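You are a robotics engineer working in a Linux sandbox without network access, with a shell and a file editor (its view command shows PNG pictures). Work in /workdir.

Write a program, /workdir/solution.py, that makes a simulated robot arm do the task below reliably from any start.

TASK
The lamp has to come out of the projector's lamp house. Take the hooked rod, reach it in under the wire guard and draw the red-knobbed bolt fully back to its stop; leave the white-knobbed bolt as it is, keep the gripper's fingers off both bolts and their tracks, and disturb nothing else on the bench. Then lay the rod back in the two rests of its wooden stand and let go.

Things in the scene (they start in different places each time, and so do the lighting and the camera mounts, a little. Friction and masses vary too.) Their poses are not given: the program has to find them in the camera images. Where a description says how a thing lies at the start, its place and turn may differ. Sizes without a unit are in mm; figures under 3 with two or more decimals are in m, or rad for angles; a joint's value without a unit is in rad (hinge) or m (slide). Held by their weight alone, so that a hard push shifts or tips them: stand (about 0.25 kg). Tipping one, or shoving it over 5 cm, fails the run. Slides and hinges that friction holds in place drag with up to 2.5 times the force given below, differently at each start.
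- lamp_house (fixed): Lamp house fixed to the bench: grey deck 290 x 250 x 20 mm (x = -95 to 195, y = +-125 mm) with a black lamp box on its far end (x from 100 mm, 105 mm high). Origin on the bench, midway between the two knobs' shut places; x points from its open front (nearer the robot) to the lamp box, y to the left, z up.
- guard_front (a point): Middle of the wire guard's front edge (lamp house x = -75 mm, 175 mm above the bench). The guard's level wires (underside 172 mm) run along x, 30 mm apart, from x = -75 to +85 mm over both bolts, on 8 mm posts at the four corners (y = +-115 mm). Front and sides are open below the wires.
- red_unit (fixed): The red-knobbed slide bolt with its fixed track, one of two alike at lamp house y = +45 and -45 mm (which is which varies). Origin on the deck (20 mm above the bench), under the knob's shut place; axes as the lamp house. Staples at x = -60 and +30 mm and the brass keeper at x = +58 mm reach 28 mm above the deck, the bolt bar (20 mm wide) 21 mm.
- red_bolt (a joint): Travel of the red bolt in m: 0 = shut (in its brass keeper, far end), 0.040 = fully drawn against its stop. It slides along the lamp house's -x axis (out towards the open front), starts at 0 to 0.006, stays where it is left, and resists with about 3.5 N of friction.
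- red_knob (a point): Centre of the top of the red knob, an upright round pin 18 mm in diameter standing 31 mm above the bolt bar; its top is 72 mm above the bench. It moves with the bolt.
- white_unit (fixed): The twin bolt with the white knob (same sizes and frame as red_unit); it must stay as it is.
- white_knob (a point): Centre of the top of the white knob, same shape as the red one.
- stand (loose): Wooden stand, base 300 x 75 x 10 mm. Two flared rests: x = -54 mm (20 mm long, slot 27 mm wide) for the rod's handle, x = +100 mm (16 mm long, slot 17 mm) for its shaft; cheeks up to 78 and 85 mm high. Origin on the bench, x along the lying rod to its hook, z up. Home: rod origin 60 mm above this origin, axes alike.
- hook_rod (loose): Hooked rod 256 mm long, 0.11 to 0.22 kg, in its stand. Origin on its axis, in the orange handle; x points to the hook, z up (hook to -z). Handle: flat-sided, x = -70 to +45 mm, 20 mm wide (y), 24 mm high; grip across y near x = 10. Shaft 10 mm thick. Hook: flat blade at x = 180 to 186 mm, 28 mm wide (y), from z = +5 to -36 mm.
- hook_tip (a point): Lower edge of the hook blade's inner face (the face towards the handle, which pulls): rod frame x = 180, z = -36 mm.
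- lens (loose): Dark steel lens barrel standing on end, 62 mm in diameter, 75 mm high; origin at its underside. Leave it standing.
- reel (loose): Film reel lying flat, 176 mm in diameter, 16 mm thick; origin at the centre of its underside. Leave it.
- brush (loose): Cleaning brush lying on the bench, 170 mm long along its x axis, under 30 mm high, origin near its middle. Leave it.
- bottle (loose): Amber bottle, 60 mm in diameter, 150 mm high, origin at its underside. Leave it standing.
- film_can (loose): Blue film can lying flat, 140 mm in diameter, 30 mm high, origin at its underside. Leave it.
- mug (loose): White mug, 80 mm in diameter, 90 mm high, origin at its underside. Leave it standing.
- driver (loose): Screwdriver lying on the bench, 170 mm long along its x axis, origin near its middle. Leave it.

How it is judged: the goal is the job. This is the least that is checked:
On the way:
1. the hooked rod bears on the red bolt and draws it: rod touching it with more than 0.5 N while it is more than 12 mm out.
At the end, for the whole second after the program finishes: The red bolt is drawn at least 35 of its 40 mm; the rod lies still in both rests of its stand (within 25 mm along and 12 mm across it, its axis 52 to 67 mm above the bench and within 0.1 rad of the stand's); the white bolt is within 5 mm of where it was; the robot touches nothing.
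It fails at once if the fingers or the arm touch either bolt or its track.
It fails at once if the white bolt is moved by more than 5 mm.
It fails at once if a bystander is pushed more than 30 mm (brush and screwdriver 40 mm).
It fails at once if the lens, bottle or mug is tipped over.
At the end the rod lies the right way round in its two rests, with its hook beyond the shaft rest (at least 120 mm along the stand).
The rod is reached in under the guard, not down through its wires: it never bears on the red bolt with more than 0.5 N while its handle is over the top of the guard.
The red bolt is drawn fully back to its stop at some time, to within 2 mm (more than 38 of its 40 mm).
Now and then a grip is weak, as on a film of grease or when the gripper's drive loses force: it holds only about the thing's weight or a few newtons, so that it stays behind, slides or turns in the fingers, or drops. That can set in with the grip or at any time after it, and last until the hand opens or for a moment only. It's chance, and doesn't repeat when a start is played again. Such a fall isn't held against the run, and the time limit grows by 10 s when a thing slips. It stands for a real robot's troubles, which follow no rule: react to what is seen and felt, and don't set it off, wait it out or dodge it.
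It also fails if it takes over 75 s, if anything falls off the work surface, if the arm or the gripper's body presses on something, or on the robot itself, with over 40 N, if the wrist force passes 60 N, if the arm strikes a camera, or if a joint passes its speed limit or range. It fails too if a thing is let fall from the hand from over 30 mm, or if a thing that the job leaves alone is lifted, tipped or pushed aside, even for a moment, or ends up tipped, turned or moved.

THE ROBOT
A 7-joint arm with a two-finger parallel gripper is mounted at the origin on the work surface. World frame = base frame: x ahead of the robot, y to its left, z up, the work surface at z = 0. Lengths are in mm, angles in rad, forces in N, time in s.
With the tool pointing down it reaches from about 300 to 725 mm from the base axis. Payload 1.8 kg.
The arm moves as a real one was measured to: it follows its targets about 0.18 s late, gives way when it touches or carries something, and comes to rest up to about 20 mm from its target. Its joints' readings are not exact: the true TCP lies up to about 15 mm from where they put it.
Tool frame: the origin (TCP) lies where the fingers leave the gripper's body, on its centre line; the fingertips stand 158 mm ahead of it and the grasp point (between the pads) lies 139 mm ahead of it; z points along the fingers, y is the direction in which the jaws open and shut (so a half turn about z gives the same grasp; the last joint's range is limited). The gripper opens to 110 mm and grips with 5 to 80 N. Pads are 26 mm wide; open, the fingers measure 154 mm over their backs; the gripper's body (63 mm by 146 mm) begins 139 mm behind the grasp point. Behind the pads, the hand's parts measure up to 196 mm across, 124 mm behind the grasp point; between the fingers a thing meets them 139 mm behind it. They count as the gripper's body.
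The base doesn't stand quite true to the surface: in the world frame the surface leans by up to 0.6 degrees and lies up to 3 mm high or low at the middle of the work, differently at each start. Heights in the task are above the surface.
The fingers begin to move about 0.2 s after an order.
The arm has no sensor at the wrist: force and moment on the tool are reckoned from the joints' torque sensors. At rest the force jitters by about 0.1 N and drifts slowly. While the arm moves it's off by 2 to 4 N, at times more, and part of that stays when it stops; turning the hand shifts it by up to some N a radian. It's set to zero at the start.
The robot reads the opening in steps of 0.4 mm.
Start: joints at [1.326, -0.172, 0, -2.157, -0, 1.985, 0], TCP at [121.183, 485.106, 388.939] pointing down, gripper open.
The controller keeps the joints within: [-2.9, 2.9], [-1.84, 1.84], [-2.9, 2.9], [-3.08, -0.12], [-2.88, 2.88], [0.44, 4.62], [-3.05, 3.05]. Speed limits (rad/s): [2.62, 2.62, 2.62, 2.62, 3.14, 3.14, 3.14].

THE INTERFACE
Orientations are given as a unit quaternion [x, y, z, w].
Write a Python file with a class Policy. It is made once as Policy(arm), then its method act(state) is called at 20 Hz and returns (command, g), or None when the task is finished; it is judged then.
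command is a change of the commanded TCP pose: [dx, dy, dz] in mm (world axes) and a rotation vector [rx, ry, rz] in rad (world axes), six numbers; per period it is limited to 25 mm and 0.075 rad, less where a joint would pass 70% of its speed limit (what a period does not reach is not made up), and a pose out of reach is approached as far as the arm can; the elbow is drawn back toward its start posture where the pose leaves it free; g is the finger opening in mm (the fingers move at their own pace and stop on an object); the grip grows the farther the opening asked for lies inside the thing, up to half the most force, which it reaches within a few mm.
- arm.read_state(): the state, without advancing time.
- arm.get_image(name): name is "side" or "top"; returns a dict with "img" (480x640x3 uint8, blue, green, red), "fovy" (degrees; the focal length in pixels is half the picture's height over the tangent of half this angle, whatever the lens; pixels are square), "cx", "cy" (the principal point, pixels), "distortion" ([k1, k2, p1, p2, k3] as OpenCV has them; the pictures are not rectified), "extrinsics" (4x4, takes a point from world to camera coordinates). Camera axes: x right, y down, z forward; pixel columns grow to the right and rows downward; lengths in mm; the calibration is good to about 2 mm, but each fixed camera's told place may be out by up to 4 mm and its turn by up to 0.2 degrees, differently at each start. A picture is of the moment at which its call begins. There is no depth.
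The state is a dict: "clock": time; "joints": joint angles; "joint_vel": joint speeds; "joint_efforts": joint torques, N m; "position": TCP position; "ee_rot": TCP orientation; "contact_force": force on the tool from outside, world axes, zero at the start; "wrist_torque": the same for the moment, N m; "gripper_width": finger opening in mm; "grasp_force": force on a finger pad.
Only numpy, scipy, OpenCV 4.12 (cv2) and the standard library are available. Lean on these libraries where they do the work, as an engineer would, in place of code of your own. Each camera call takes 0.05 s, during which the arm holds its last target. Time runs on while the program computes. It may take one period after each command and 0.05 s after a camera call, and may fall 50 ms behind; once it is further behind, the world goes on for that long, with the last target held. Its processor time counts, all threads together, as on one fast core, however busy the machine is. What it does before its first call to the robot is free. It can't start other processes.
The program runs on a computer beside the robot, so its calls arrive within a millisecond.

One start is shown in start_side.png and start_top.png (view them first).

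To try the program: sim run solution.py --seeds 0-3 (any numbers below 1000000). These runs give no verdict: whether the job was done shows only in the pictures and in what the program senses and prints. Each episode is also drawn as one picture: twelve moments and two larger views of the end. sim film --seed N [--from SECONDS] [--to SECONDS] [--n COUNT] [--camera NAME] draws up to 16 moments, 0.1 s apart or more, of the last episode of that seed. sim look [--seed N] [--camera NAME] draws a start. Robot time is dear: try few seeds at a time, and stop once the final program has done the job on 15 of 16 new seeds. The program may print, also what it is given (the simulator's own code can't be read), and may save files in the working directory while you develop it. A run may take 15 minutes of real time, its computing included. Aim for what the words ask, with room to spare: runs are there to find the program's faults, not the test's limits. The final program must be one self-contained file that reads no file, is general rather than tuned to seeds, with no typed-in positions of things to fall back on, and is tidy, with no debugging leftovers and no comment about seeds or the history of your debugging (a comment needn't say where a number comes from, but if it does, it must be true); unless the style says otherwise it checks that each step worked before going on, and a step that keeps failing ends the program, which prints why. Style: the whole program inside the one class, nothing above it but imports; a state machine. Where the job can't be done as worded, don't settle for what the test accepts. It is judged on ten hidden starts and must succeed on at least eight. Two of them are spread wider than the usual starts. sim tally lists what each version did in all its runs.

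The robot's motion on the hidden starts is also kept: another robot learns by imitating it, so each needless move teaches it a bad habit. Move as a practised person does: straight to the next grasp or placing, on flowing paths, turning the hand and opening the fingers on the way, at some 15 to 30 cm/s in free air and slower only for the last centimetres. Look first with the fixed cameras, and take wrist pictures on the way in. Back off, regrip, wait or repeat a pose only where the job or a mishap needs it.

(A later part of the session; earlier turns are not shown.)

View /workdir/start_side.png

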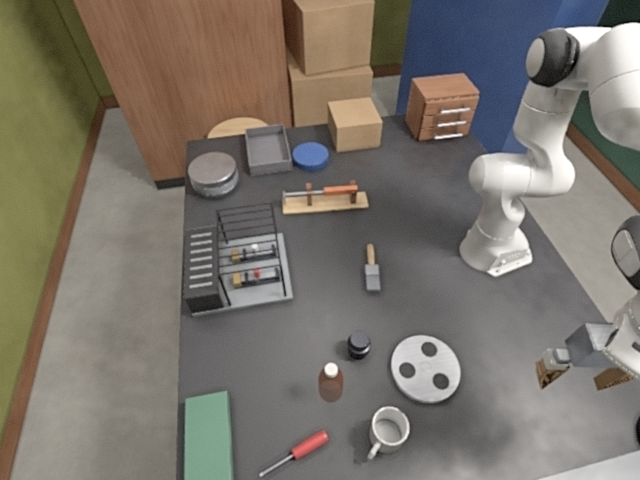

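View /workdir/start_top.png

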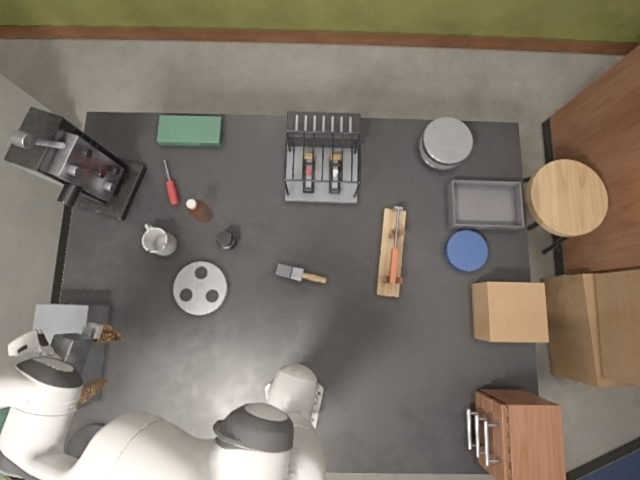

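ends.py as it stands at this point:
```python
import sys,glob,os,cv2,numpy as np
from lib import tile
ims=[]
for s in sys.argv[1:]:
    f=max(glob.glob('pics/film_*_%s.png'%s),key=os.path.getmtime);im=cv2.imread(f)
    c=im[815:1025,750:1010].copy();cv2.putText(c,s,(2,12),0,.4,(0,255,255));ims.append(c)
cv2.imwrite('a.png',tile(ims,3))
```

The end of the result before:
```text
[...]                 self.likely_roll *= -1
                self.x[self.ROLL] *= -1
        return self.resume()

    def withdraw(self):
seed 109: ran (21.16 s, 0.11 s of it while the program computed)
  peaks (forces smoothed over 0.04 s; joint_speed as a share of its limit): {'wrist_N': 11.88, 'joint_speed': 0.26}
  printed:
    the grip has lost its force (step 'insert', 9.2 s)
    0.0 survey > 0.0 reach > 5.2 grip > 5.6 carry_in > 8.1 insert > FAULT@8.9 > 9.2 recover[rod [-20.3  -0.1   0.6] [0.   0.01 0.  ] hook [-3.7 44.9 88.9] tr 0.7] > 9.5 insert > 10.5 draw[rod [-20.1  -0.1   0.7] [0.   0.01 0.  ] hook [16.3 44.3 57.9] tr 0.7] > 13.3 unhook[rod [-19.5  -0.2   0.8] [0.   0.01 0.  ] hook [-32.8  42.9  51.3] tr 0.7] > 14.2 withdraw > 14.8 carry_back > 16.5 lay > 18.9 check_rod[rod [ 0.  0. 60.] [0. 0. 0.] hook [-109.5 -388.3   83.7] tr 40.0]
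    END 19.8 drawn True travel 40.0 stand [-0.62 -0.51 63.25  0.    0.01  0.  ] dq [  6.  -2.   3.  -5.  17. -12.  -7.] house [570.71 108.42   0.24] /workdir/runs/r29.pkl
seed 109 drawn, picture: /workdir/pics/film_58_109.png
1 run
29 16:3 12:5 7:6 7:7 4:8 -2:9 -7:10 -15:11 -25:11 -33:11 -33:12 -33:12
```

```bash
cd /workdir && sim run solution.py --seeds 200-203; python3 ends.py 200 201 202 203; sim tally | tail -1
```

View /workdir/a.png

```text
seed 200: ran (22.07 s, 0.22 s of it while the program computed)
  peaks (forces smoothed over 0.04 s; joint_speed as a share of its limit): {'wrist_N': 10.65, 'joint_speed': 0.23}
seed 201: ran (22.42 s, 0.22 s of it while the program computed)
  peaks (forces smoothed over 0.04 s; joint_speed as a share of its limit): {'wrist_N': 11.39, 'joint_speed': 0.22}
seed 202: ran (21.06 s, 0.16 s of it while the program computed)
  peaks (forces smoothed over 0.04 s; joint_speed as a share of its limit): {'wrist_N': 14.3, 'joint_speed': 0.23}
seed 203: ran (23.52 s, 0.23 s of it while the program computed)
  peaks (forces smoothed over 0.04 s; joint_speed as a share of its limit): {'wrist_N': 13.39, 'joint_speed': 0.25}
seed 200 drawn, picture: /workdir/pics/film_62_200.png
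seed 201 drawn, picture: /workdir/pics/film_62_201.png
seed 202 drawn, picture: /workdir/pics/film_62_202.png
seed 203 drawn, picture: /workdir/pics/film_62_203.png
4 run
version 26, solution.py as it stands: 4 runs, on seeds 200-203; peak wrist force 14 N, highest fall 0 mm, largest shift of a thing to be left alone 0 mm
```

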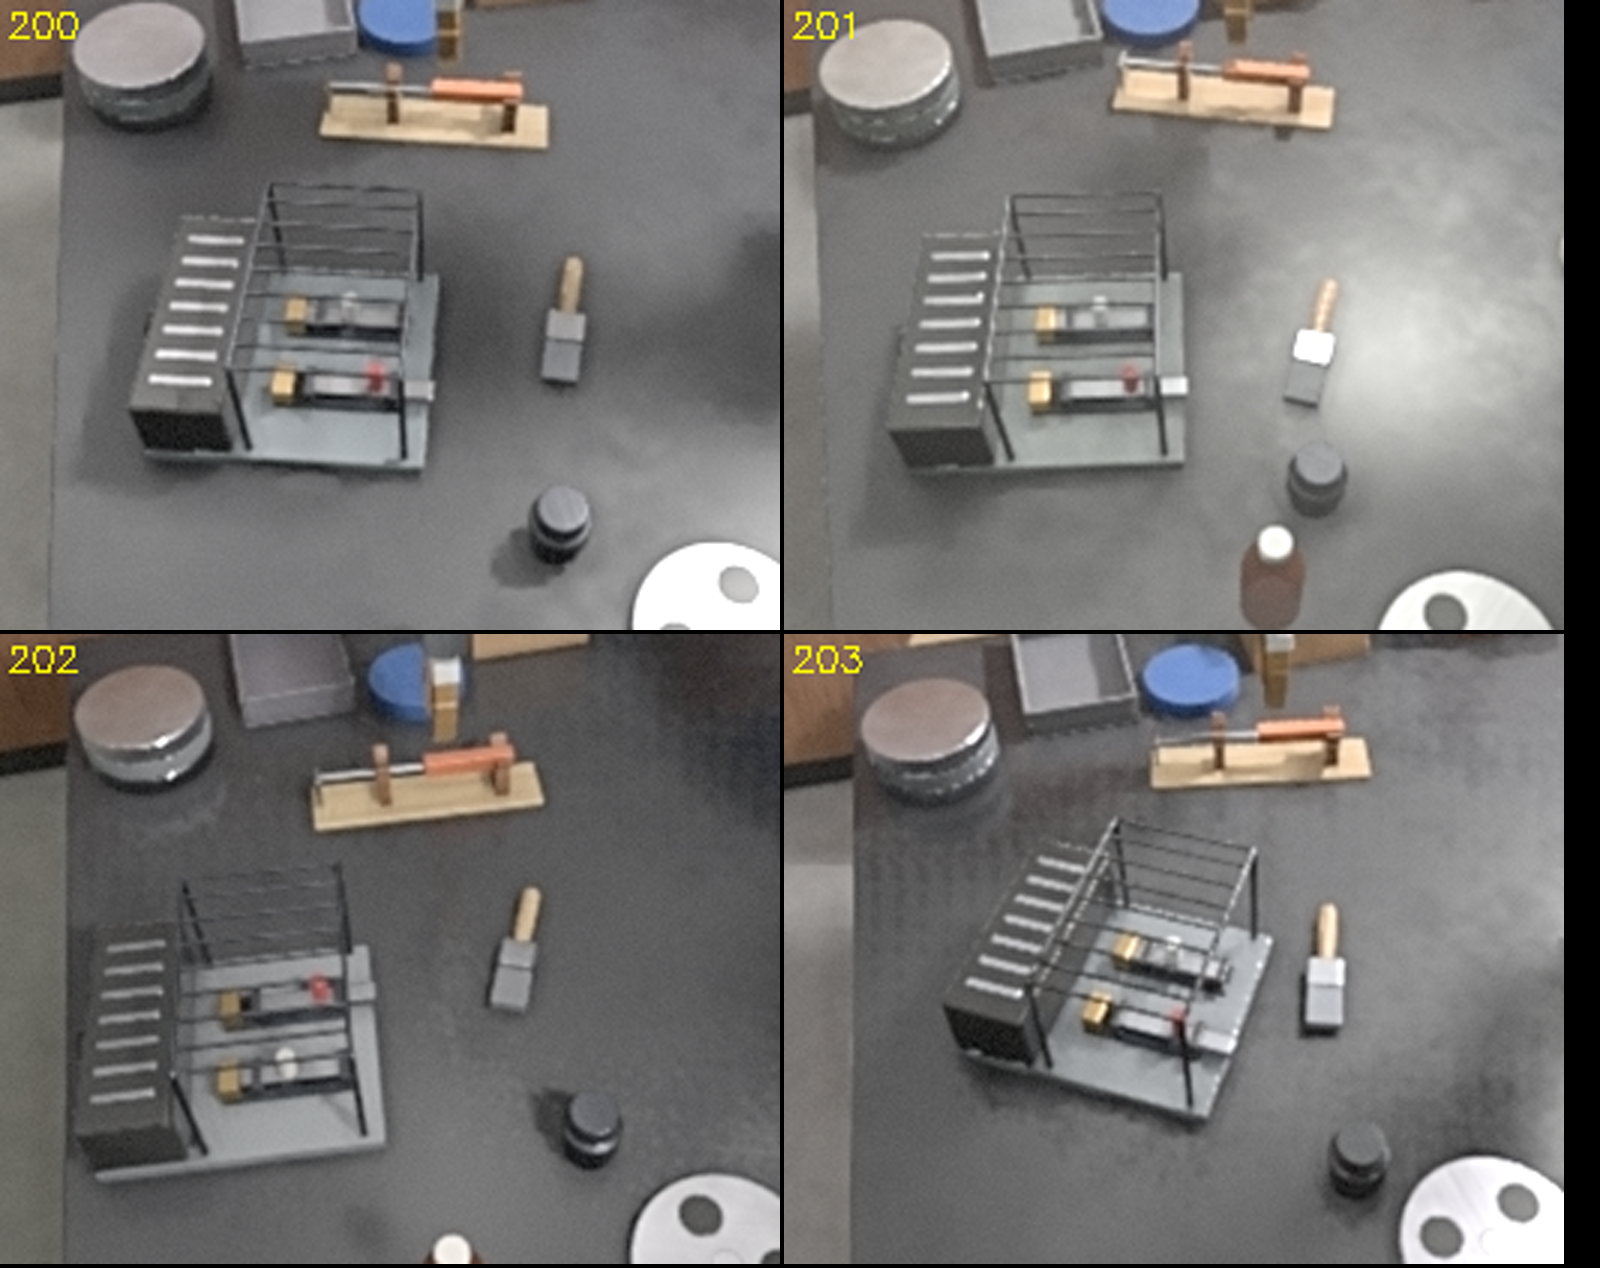

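```bash
cd /workdir && sim run solution.py --seeds 204-207; python3 ends.py 204 205 206 207; sim tally | tail -1
```

View /workdir/a.png

```text
seed 204: ran (20.49 s, 0.19 s of it while the program computed)
  peaks (forces smoothed over 0.04 s; joint_speed as a share of its limit): {'wrist_N': 14.43, 'joint_speed': 0.23}
seed 205: ran (19.17 s, 0.23 s of it while the program computed)
  peaks (forces smoothed over 0.04 s; joint_speed as a share of its limit): {'wrist_N': 11.13, 'joint_speed': 0.21}
seed 206: ran (19.27 s, 0.27 s of it while the program computed)
  peaks (forces smoothed over 0.04 s; joint_speed as a share of its limit): {'wrist_N': 12.84, 'joint_speed': 0.24}
seed 207: ran (19.92 s, 0.22 s of it while the program computed)
  peaks (forces smoothed over 0.04 s; joint_speed as a share of its limit): {'wrist_N': 10.88, 'joint_speed': 0.23}
seed 204 drawn, picture: /workdir/pics/film_66_204.png
seed 205 drawn, picture: /workdir/pics/film_66_205.png
seed 206 drawn, picture: /workdir/pics/film_66_206.png
seed 207 drawn, picture: /workdir/pics/film_66_207.png
4 run
version 26, solution.py as it stands: 8 runs, on seeds 200-207; peak wrist force 14 N, highest fall 0 mm, largest shift of a thing to be left alone 0 mm
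```

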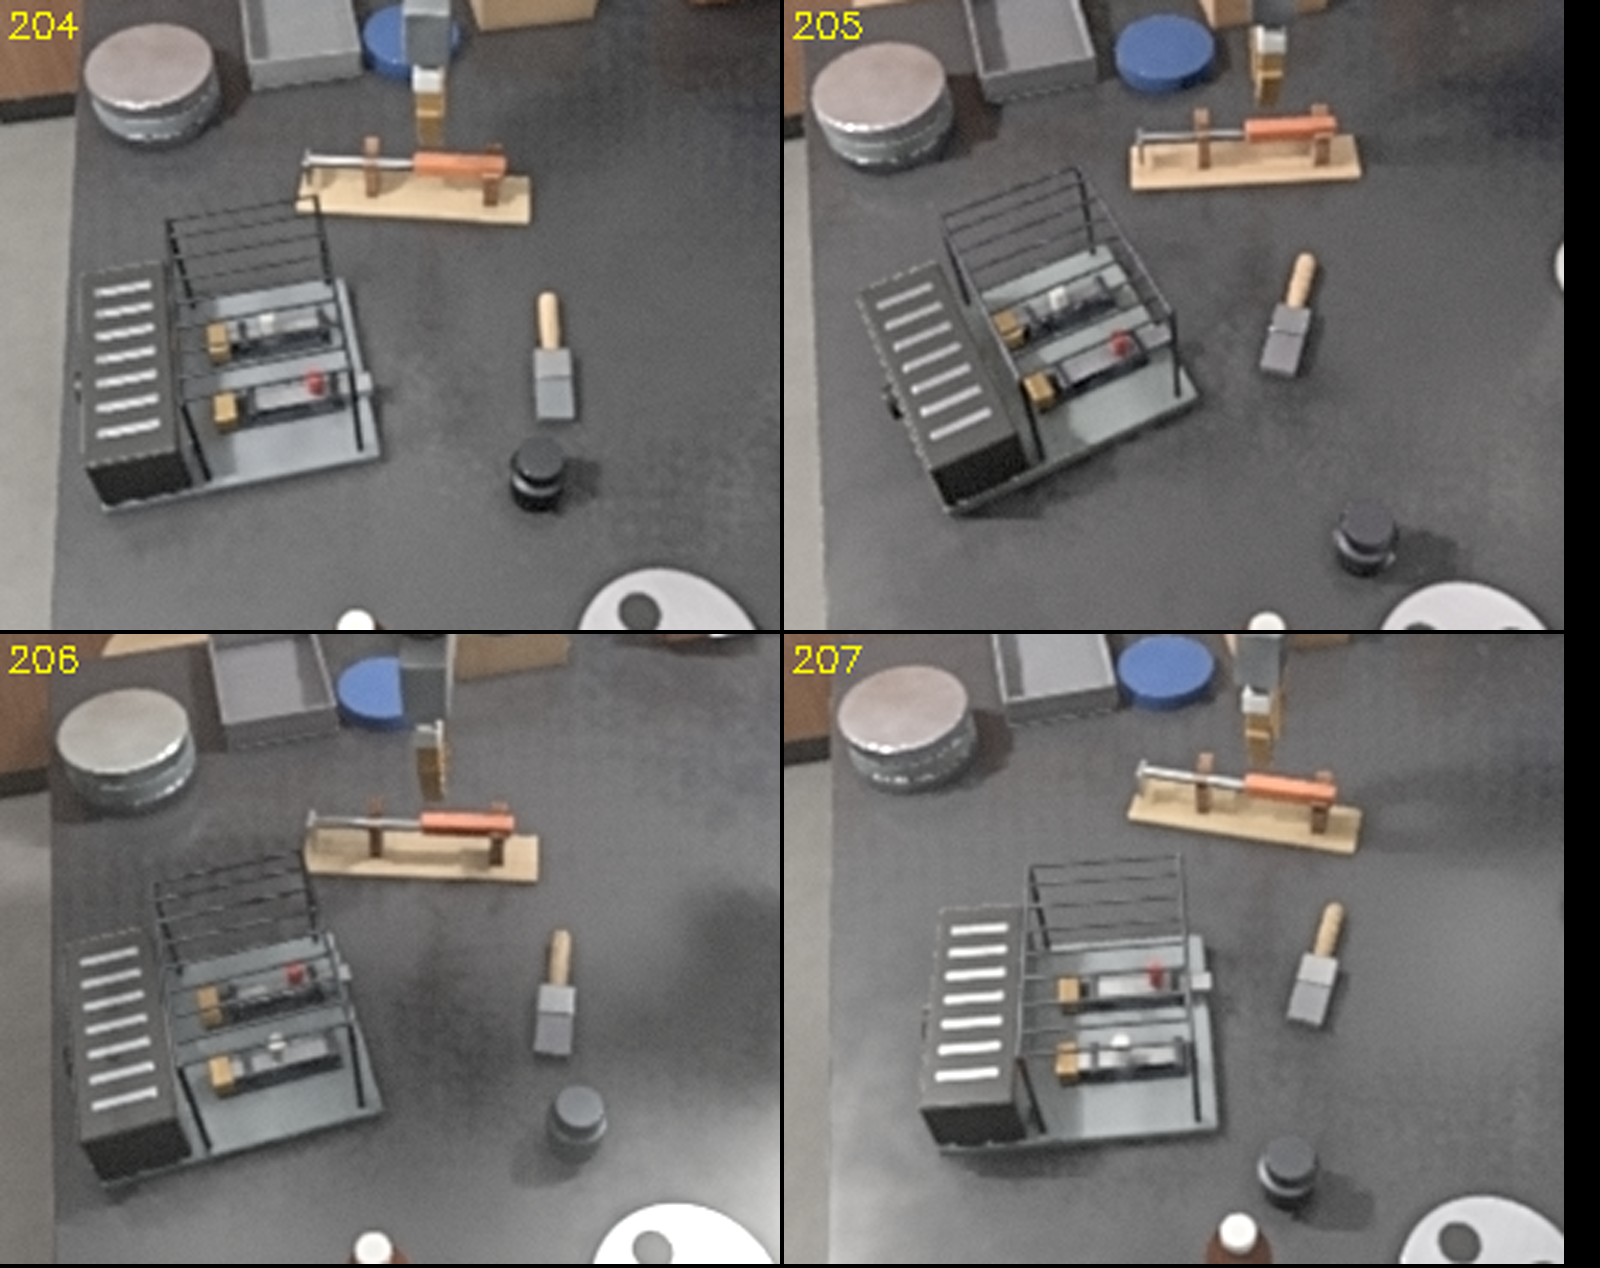

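```bash
cd /workdir && sim run solution.py --seeds 208-211; python3 ends.py 208 209 210 211; sim tally | tail -1
```

View /workdir/a.png

```text
seed 208: ran (20.81 s, 0.16 s of it while the program computed)
  peaks (forces smoothed over 0.04 s; joint_speed as a share of its limit): {'wrist_N': 14.23, 'joint_speed': 0.22}
seed 209: ran (21.33 s, 0.18 s of it while the program computed)
  peaks (forces smoothed over 0.04 s; joint_speed as a share of its limit): {'wrist_N': 12.16, 'joint_speed': 0.21}
seed 210: ran (21.04 s, 0.19 s of it while the program computed)
  peaks (forces smoothed over 0.04 s; joint_speed as a share of its limit): {'wrist_N': 13.94, 'joint_speed': 0.23}
seed 211: ran (18.93 s, 0.18 s of it while the program computed)
  peaks (forces smoothed over 0.04 s; joint_speed as a share of its limit): {'wrist_N': 9.17, 'joint_speed': 0.22}
seed 208 drawn, picture: /workdir/pics/film_70_208.png
seed 209 drawn, picture: /workdir/pics/film_70_209.png
seed 210 drawn, picture: /workdir/pics/film_70_210.png
seed 211 drawn, picture: /workdir/pics/film_70_211.png
4 run
version 26, solution.py as it stands: 12 runs, on seeds 200-211; peak wrist force 14 N, highest fall 0 mm, largest shift of a thing to be left alone 0 mm
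```

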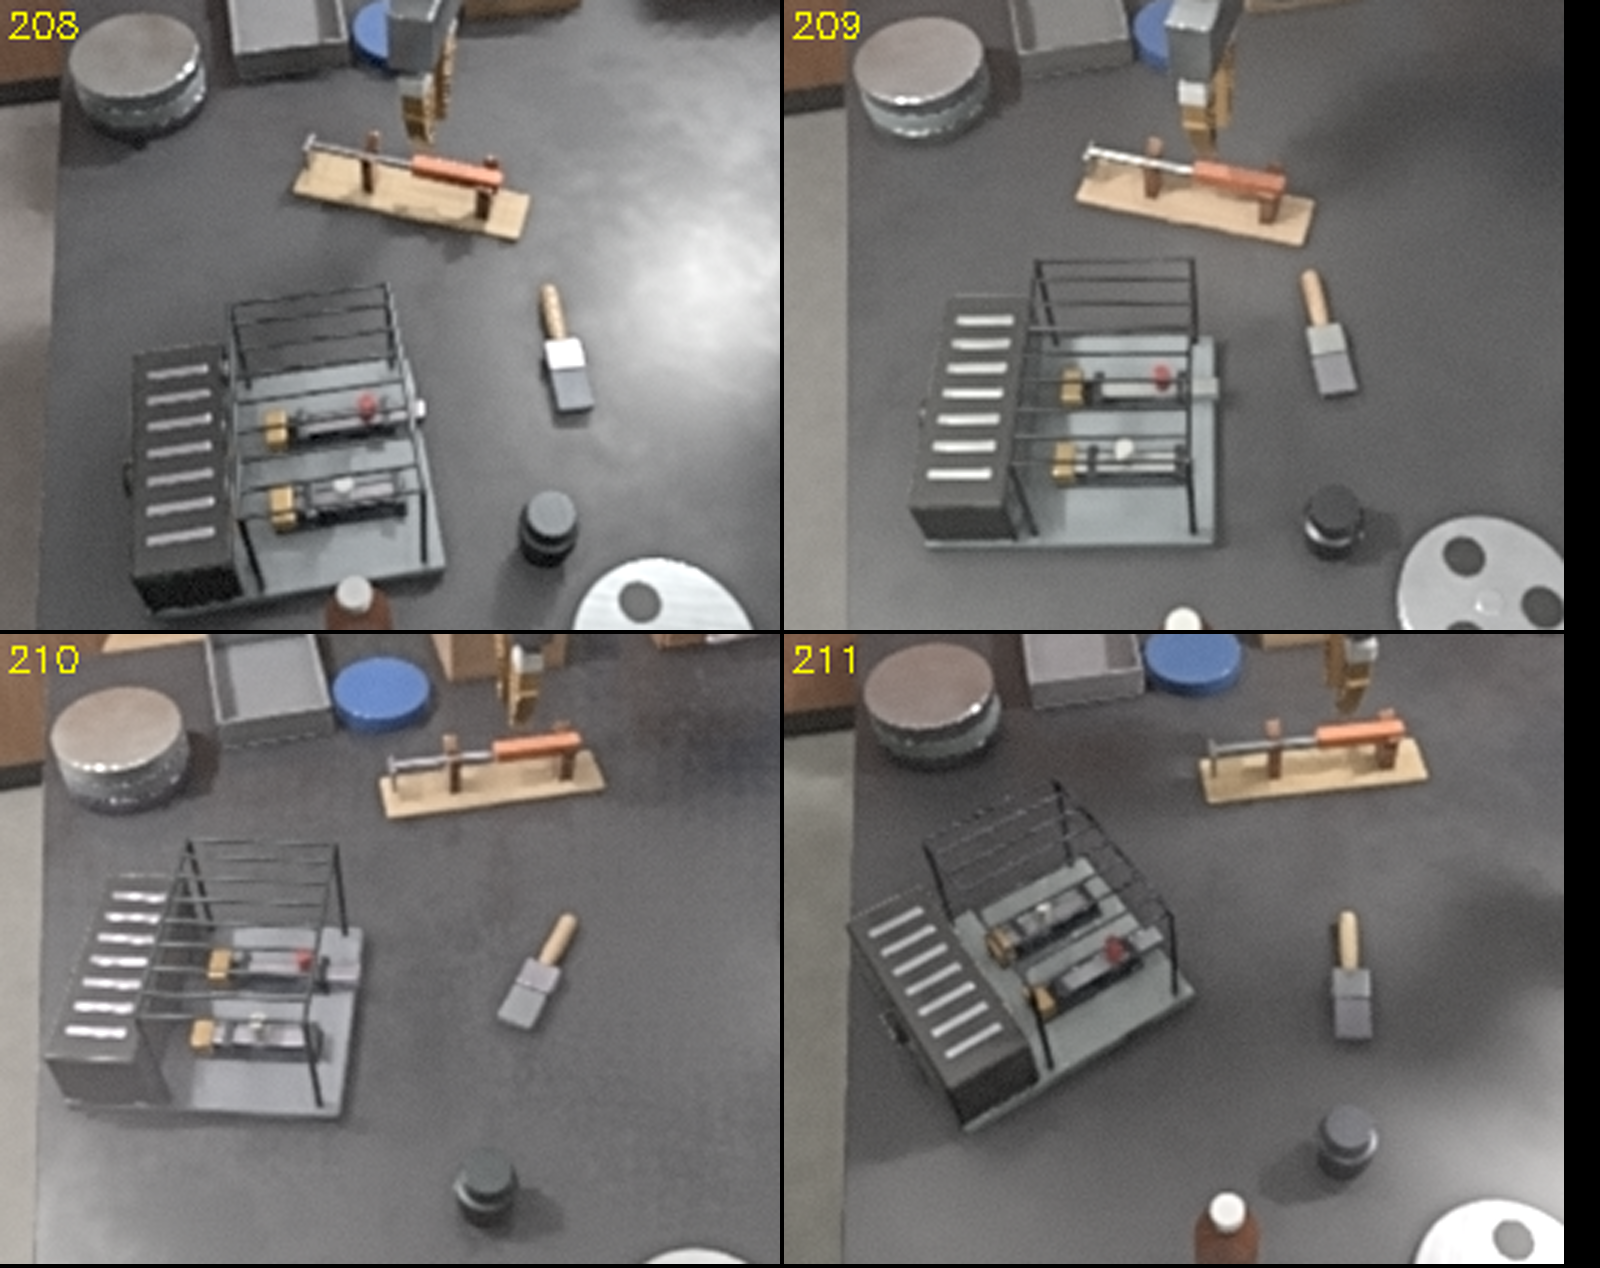

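```bash
cd /workdir && sim run solution.py --seeds 212-215; python3 ends.py 212 213 214 215; sim tally
```

View /workdir/a.png

```text
seed 212: ran (18.97 s, 0.23 s of it while the program computed)
  peaks (forces smoothed over 0.04 s; joint_speed as a share of its limit): {'wrist_N': 11.91, 'joint_speed': 0.21}
seed 213: ran (22.49 s, 0.19 s of it while the program computed)
  peaks (forces smoothed over 0.04 s; joint_speed as a share of its limit): {'wrist_N': 12.45, 'joint_speed': 0.22}
seed 214: ran (20.49 s, 0.19 s of it while the program computed)
  peaks (forces smoothed over 0.04 s; joint_speed as a share of its limit): {'wrist_N': 12.2, 'joint_speed': 0.24}
seed 215: ran (20.86 s, 0.21 s of it while the program computed)
  peaks (forces smoothed over 0.04 s; joint_speed as a share of its limit): {'wrist_N': 11.82, 'joint_speed': 0.23}
seed 212 drawn, picture: /workdir/pics/film_74_212.png
seed 213 drawn, picture: /workdir/pics/film_74_213.png
seed 214 drawn, picture: /workdir/pics/film_74_214.png
seed 215 drawn, picture: /workdir/pics/film_74_215.png
4 run
versions 1-14: 31 runs
version 15, dev.py: 1 runs, on seeds 16; peak wrist force 10 N, highest fall 29 mm, largest shift of a thing to be left alone 0 mm
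version 16, dev.py: 1 runs, on seeds 17; peak wrist force 8 N, highest fall 44 mm, largest shift of a thing to be left alone 18 mm
version 17, dev.py: 1 runs, on seeds 18; peak wrist force 13 N, highest fall 38 mm, largest shift of a thing to be left alone 0 mm
version 18, dev.py: 1 runs, on seeds 17; peak wrist force 4 N, highest fall 0 mm, largest shift of a thing to be left alone 0 mm
version 19, dev.py: 6 runs, on seeds 17,20-24; peak wrist force 15 N, highest fall 0 mm, largest shift of a thing to be left alone 0 mm
version 20, dev.py: 1 runs, on seeds 23; peak wrist force 14 N, highest fall 0 mm, largest shift of a thing to be left alone 0 mm
version 21, dev.py: 1 runs, on seeds 16; peak wrist force 15 N, highest fall 28 mm, largest shift of a thing to be left alone 0 mm
version 22, dev.py: 1 runs, on seeds 14; peak wrist force 14 N, highest fall 0 mm, largest shift of a thing to be left alone 0 mm
version 23, solution.py: 12 runs, on seeds 100-111; peak wrist force 25 N, highest fall 0 mm, largest shift of a thing to be left alone 0 mm
version 24, dev.py: 1 runs, on seeds 109; peak wrist force 14 N, highest fall 0 mm, largest shift of a thing to be left alone 0 mm
version 25, dev.py: 1 runs, on seeds 109; peak wrist force 12 N, highest fall 0 mm, largest shift of a thing to be left alone 0 mm
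version 26, solution.py as it stands: 16 runs, on seeds 200-215; peak wrist force 14 N, highest fall 0 mm, largest shift of a thing to be left alone 0 mm
```

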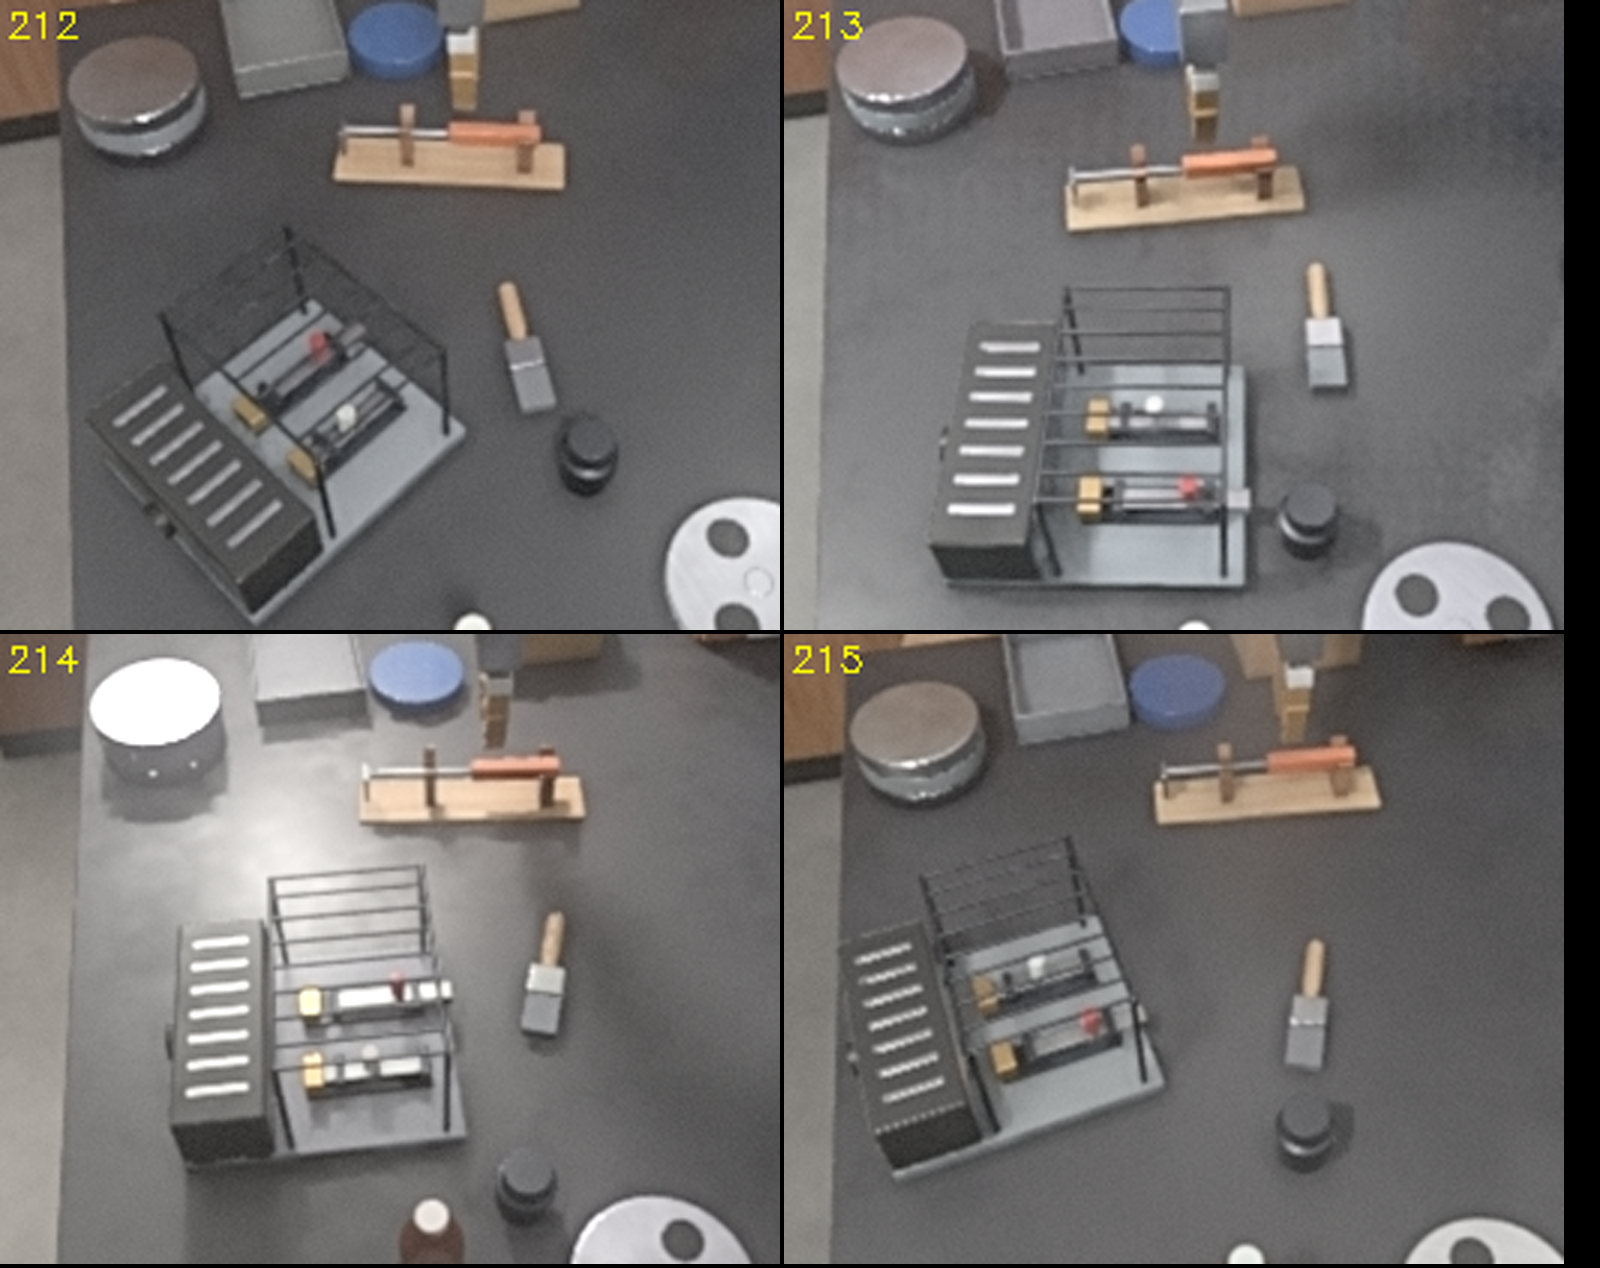

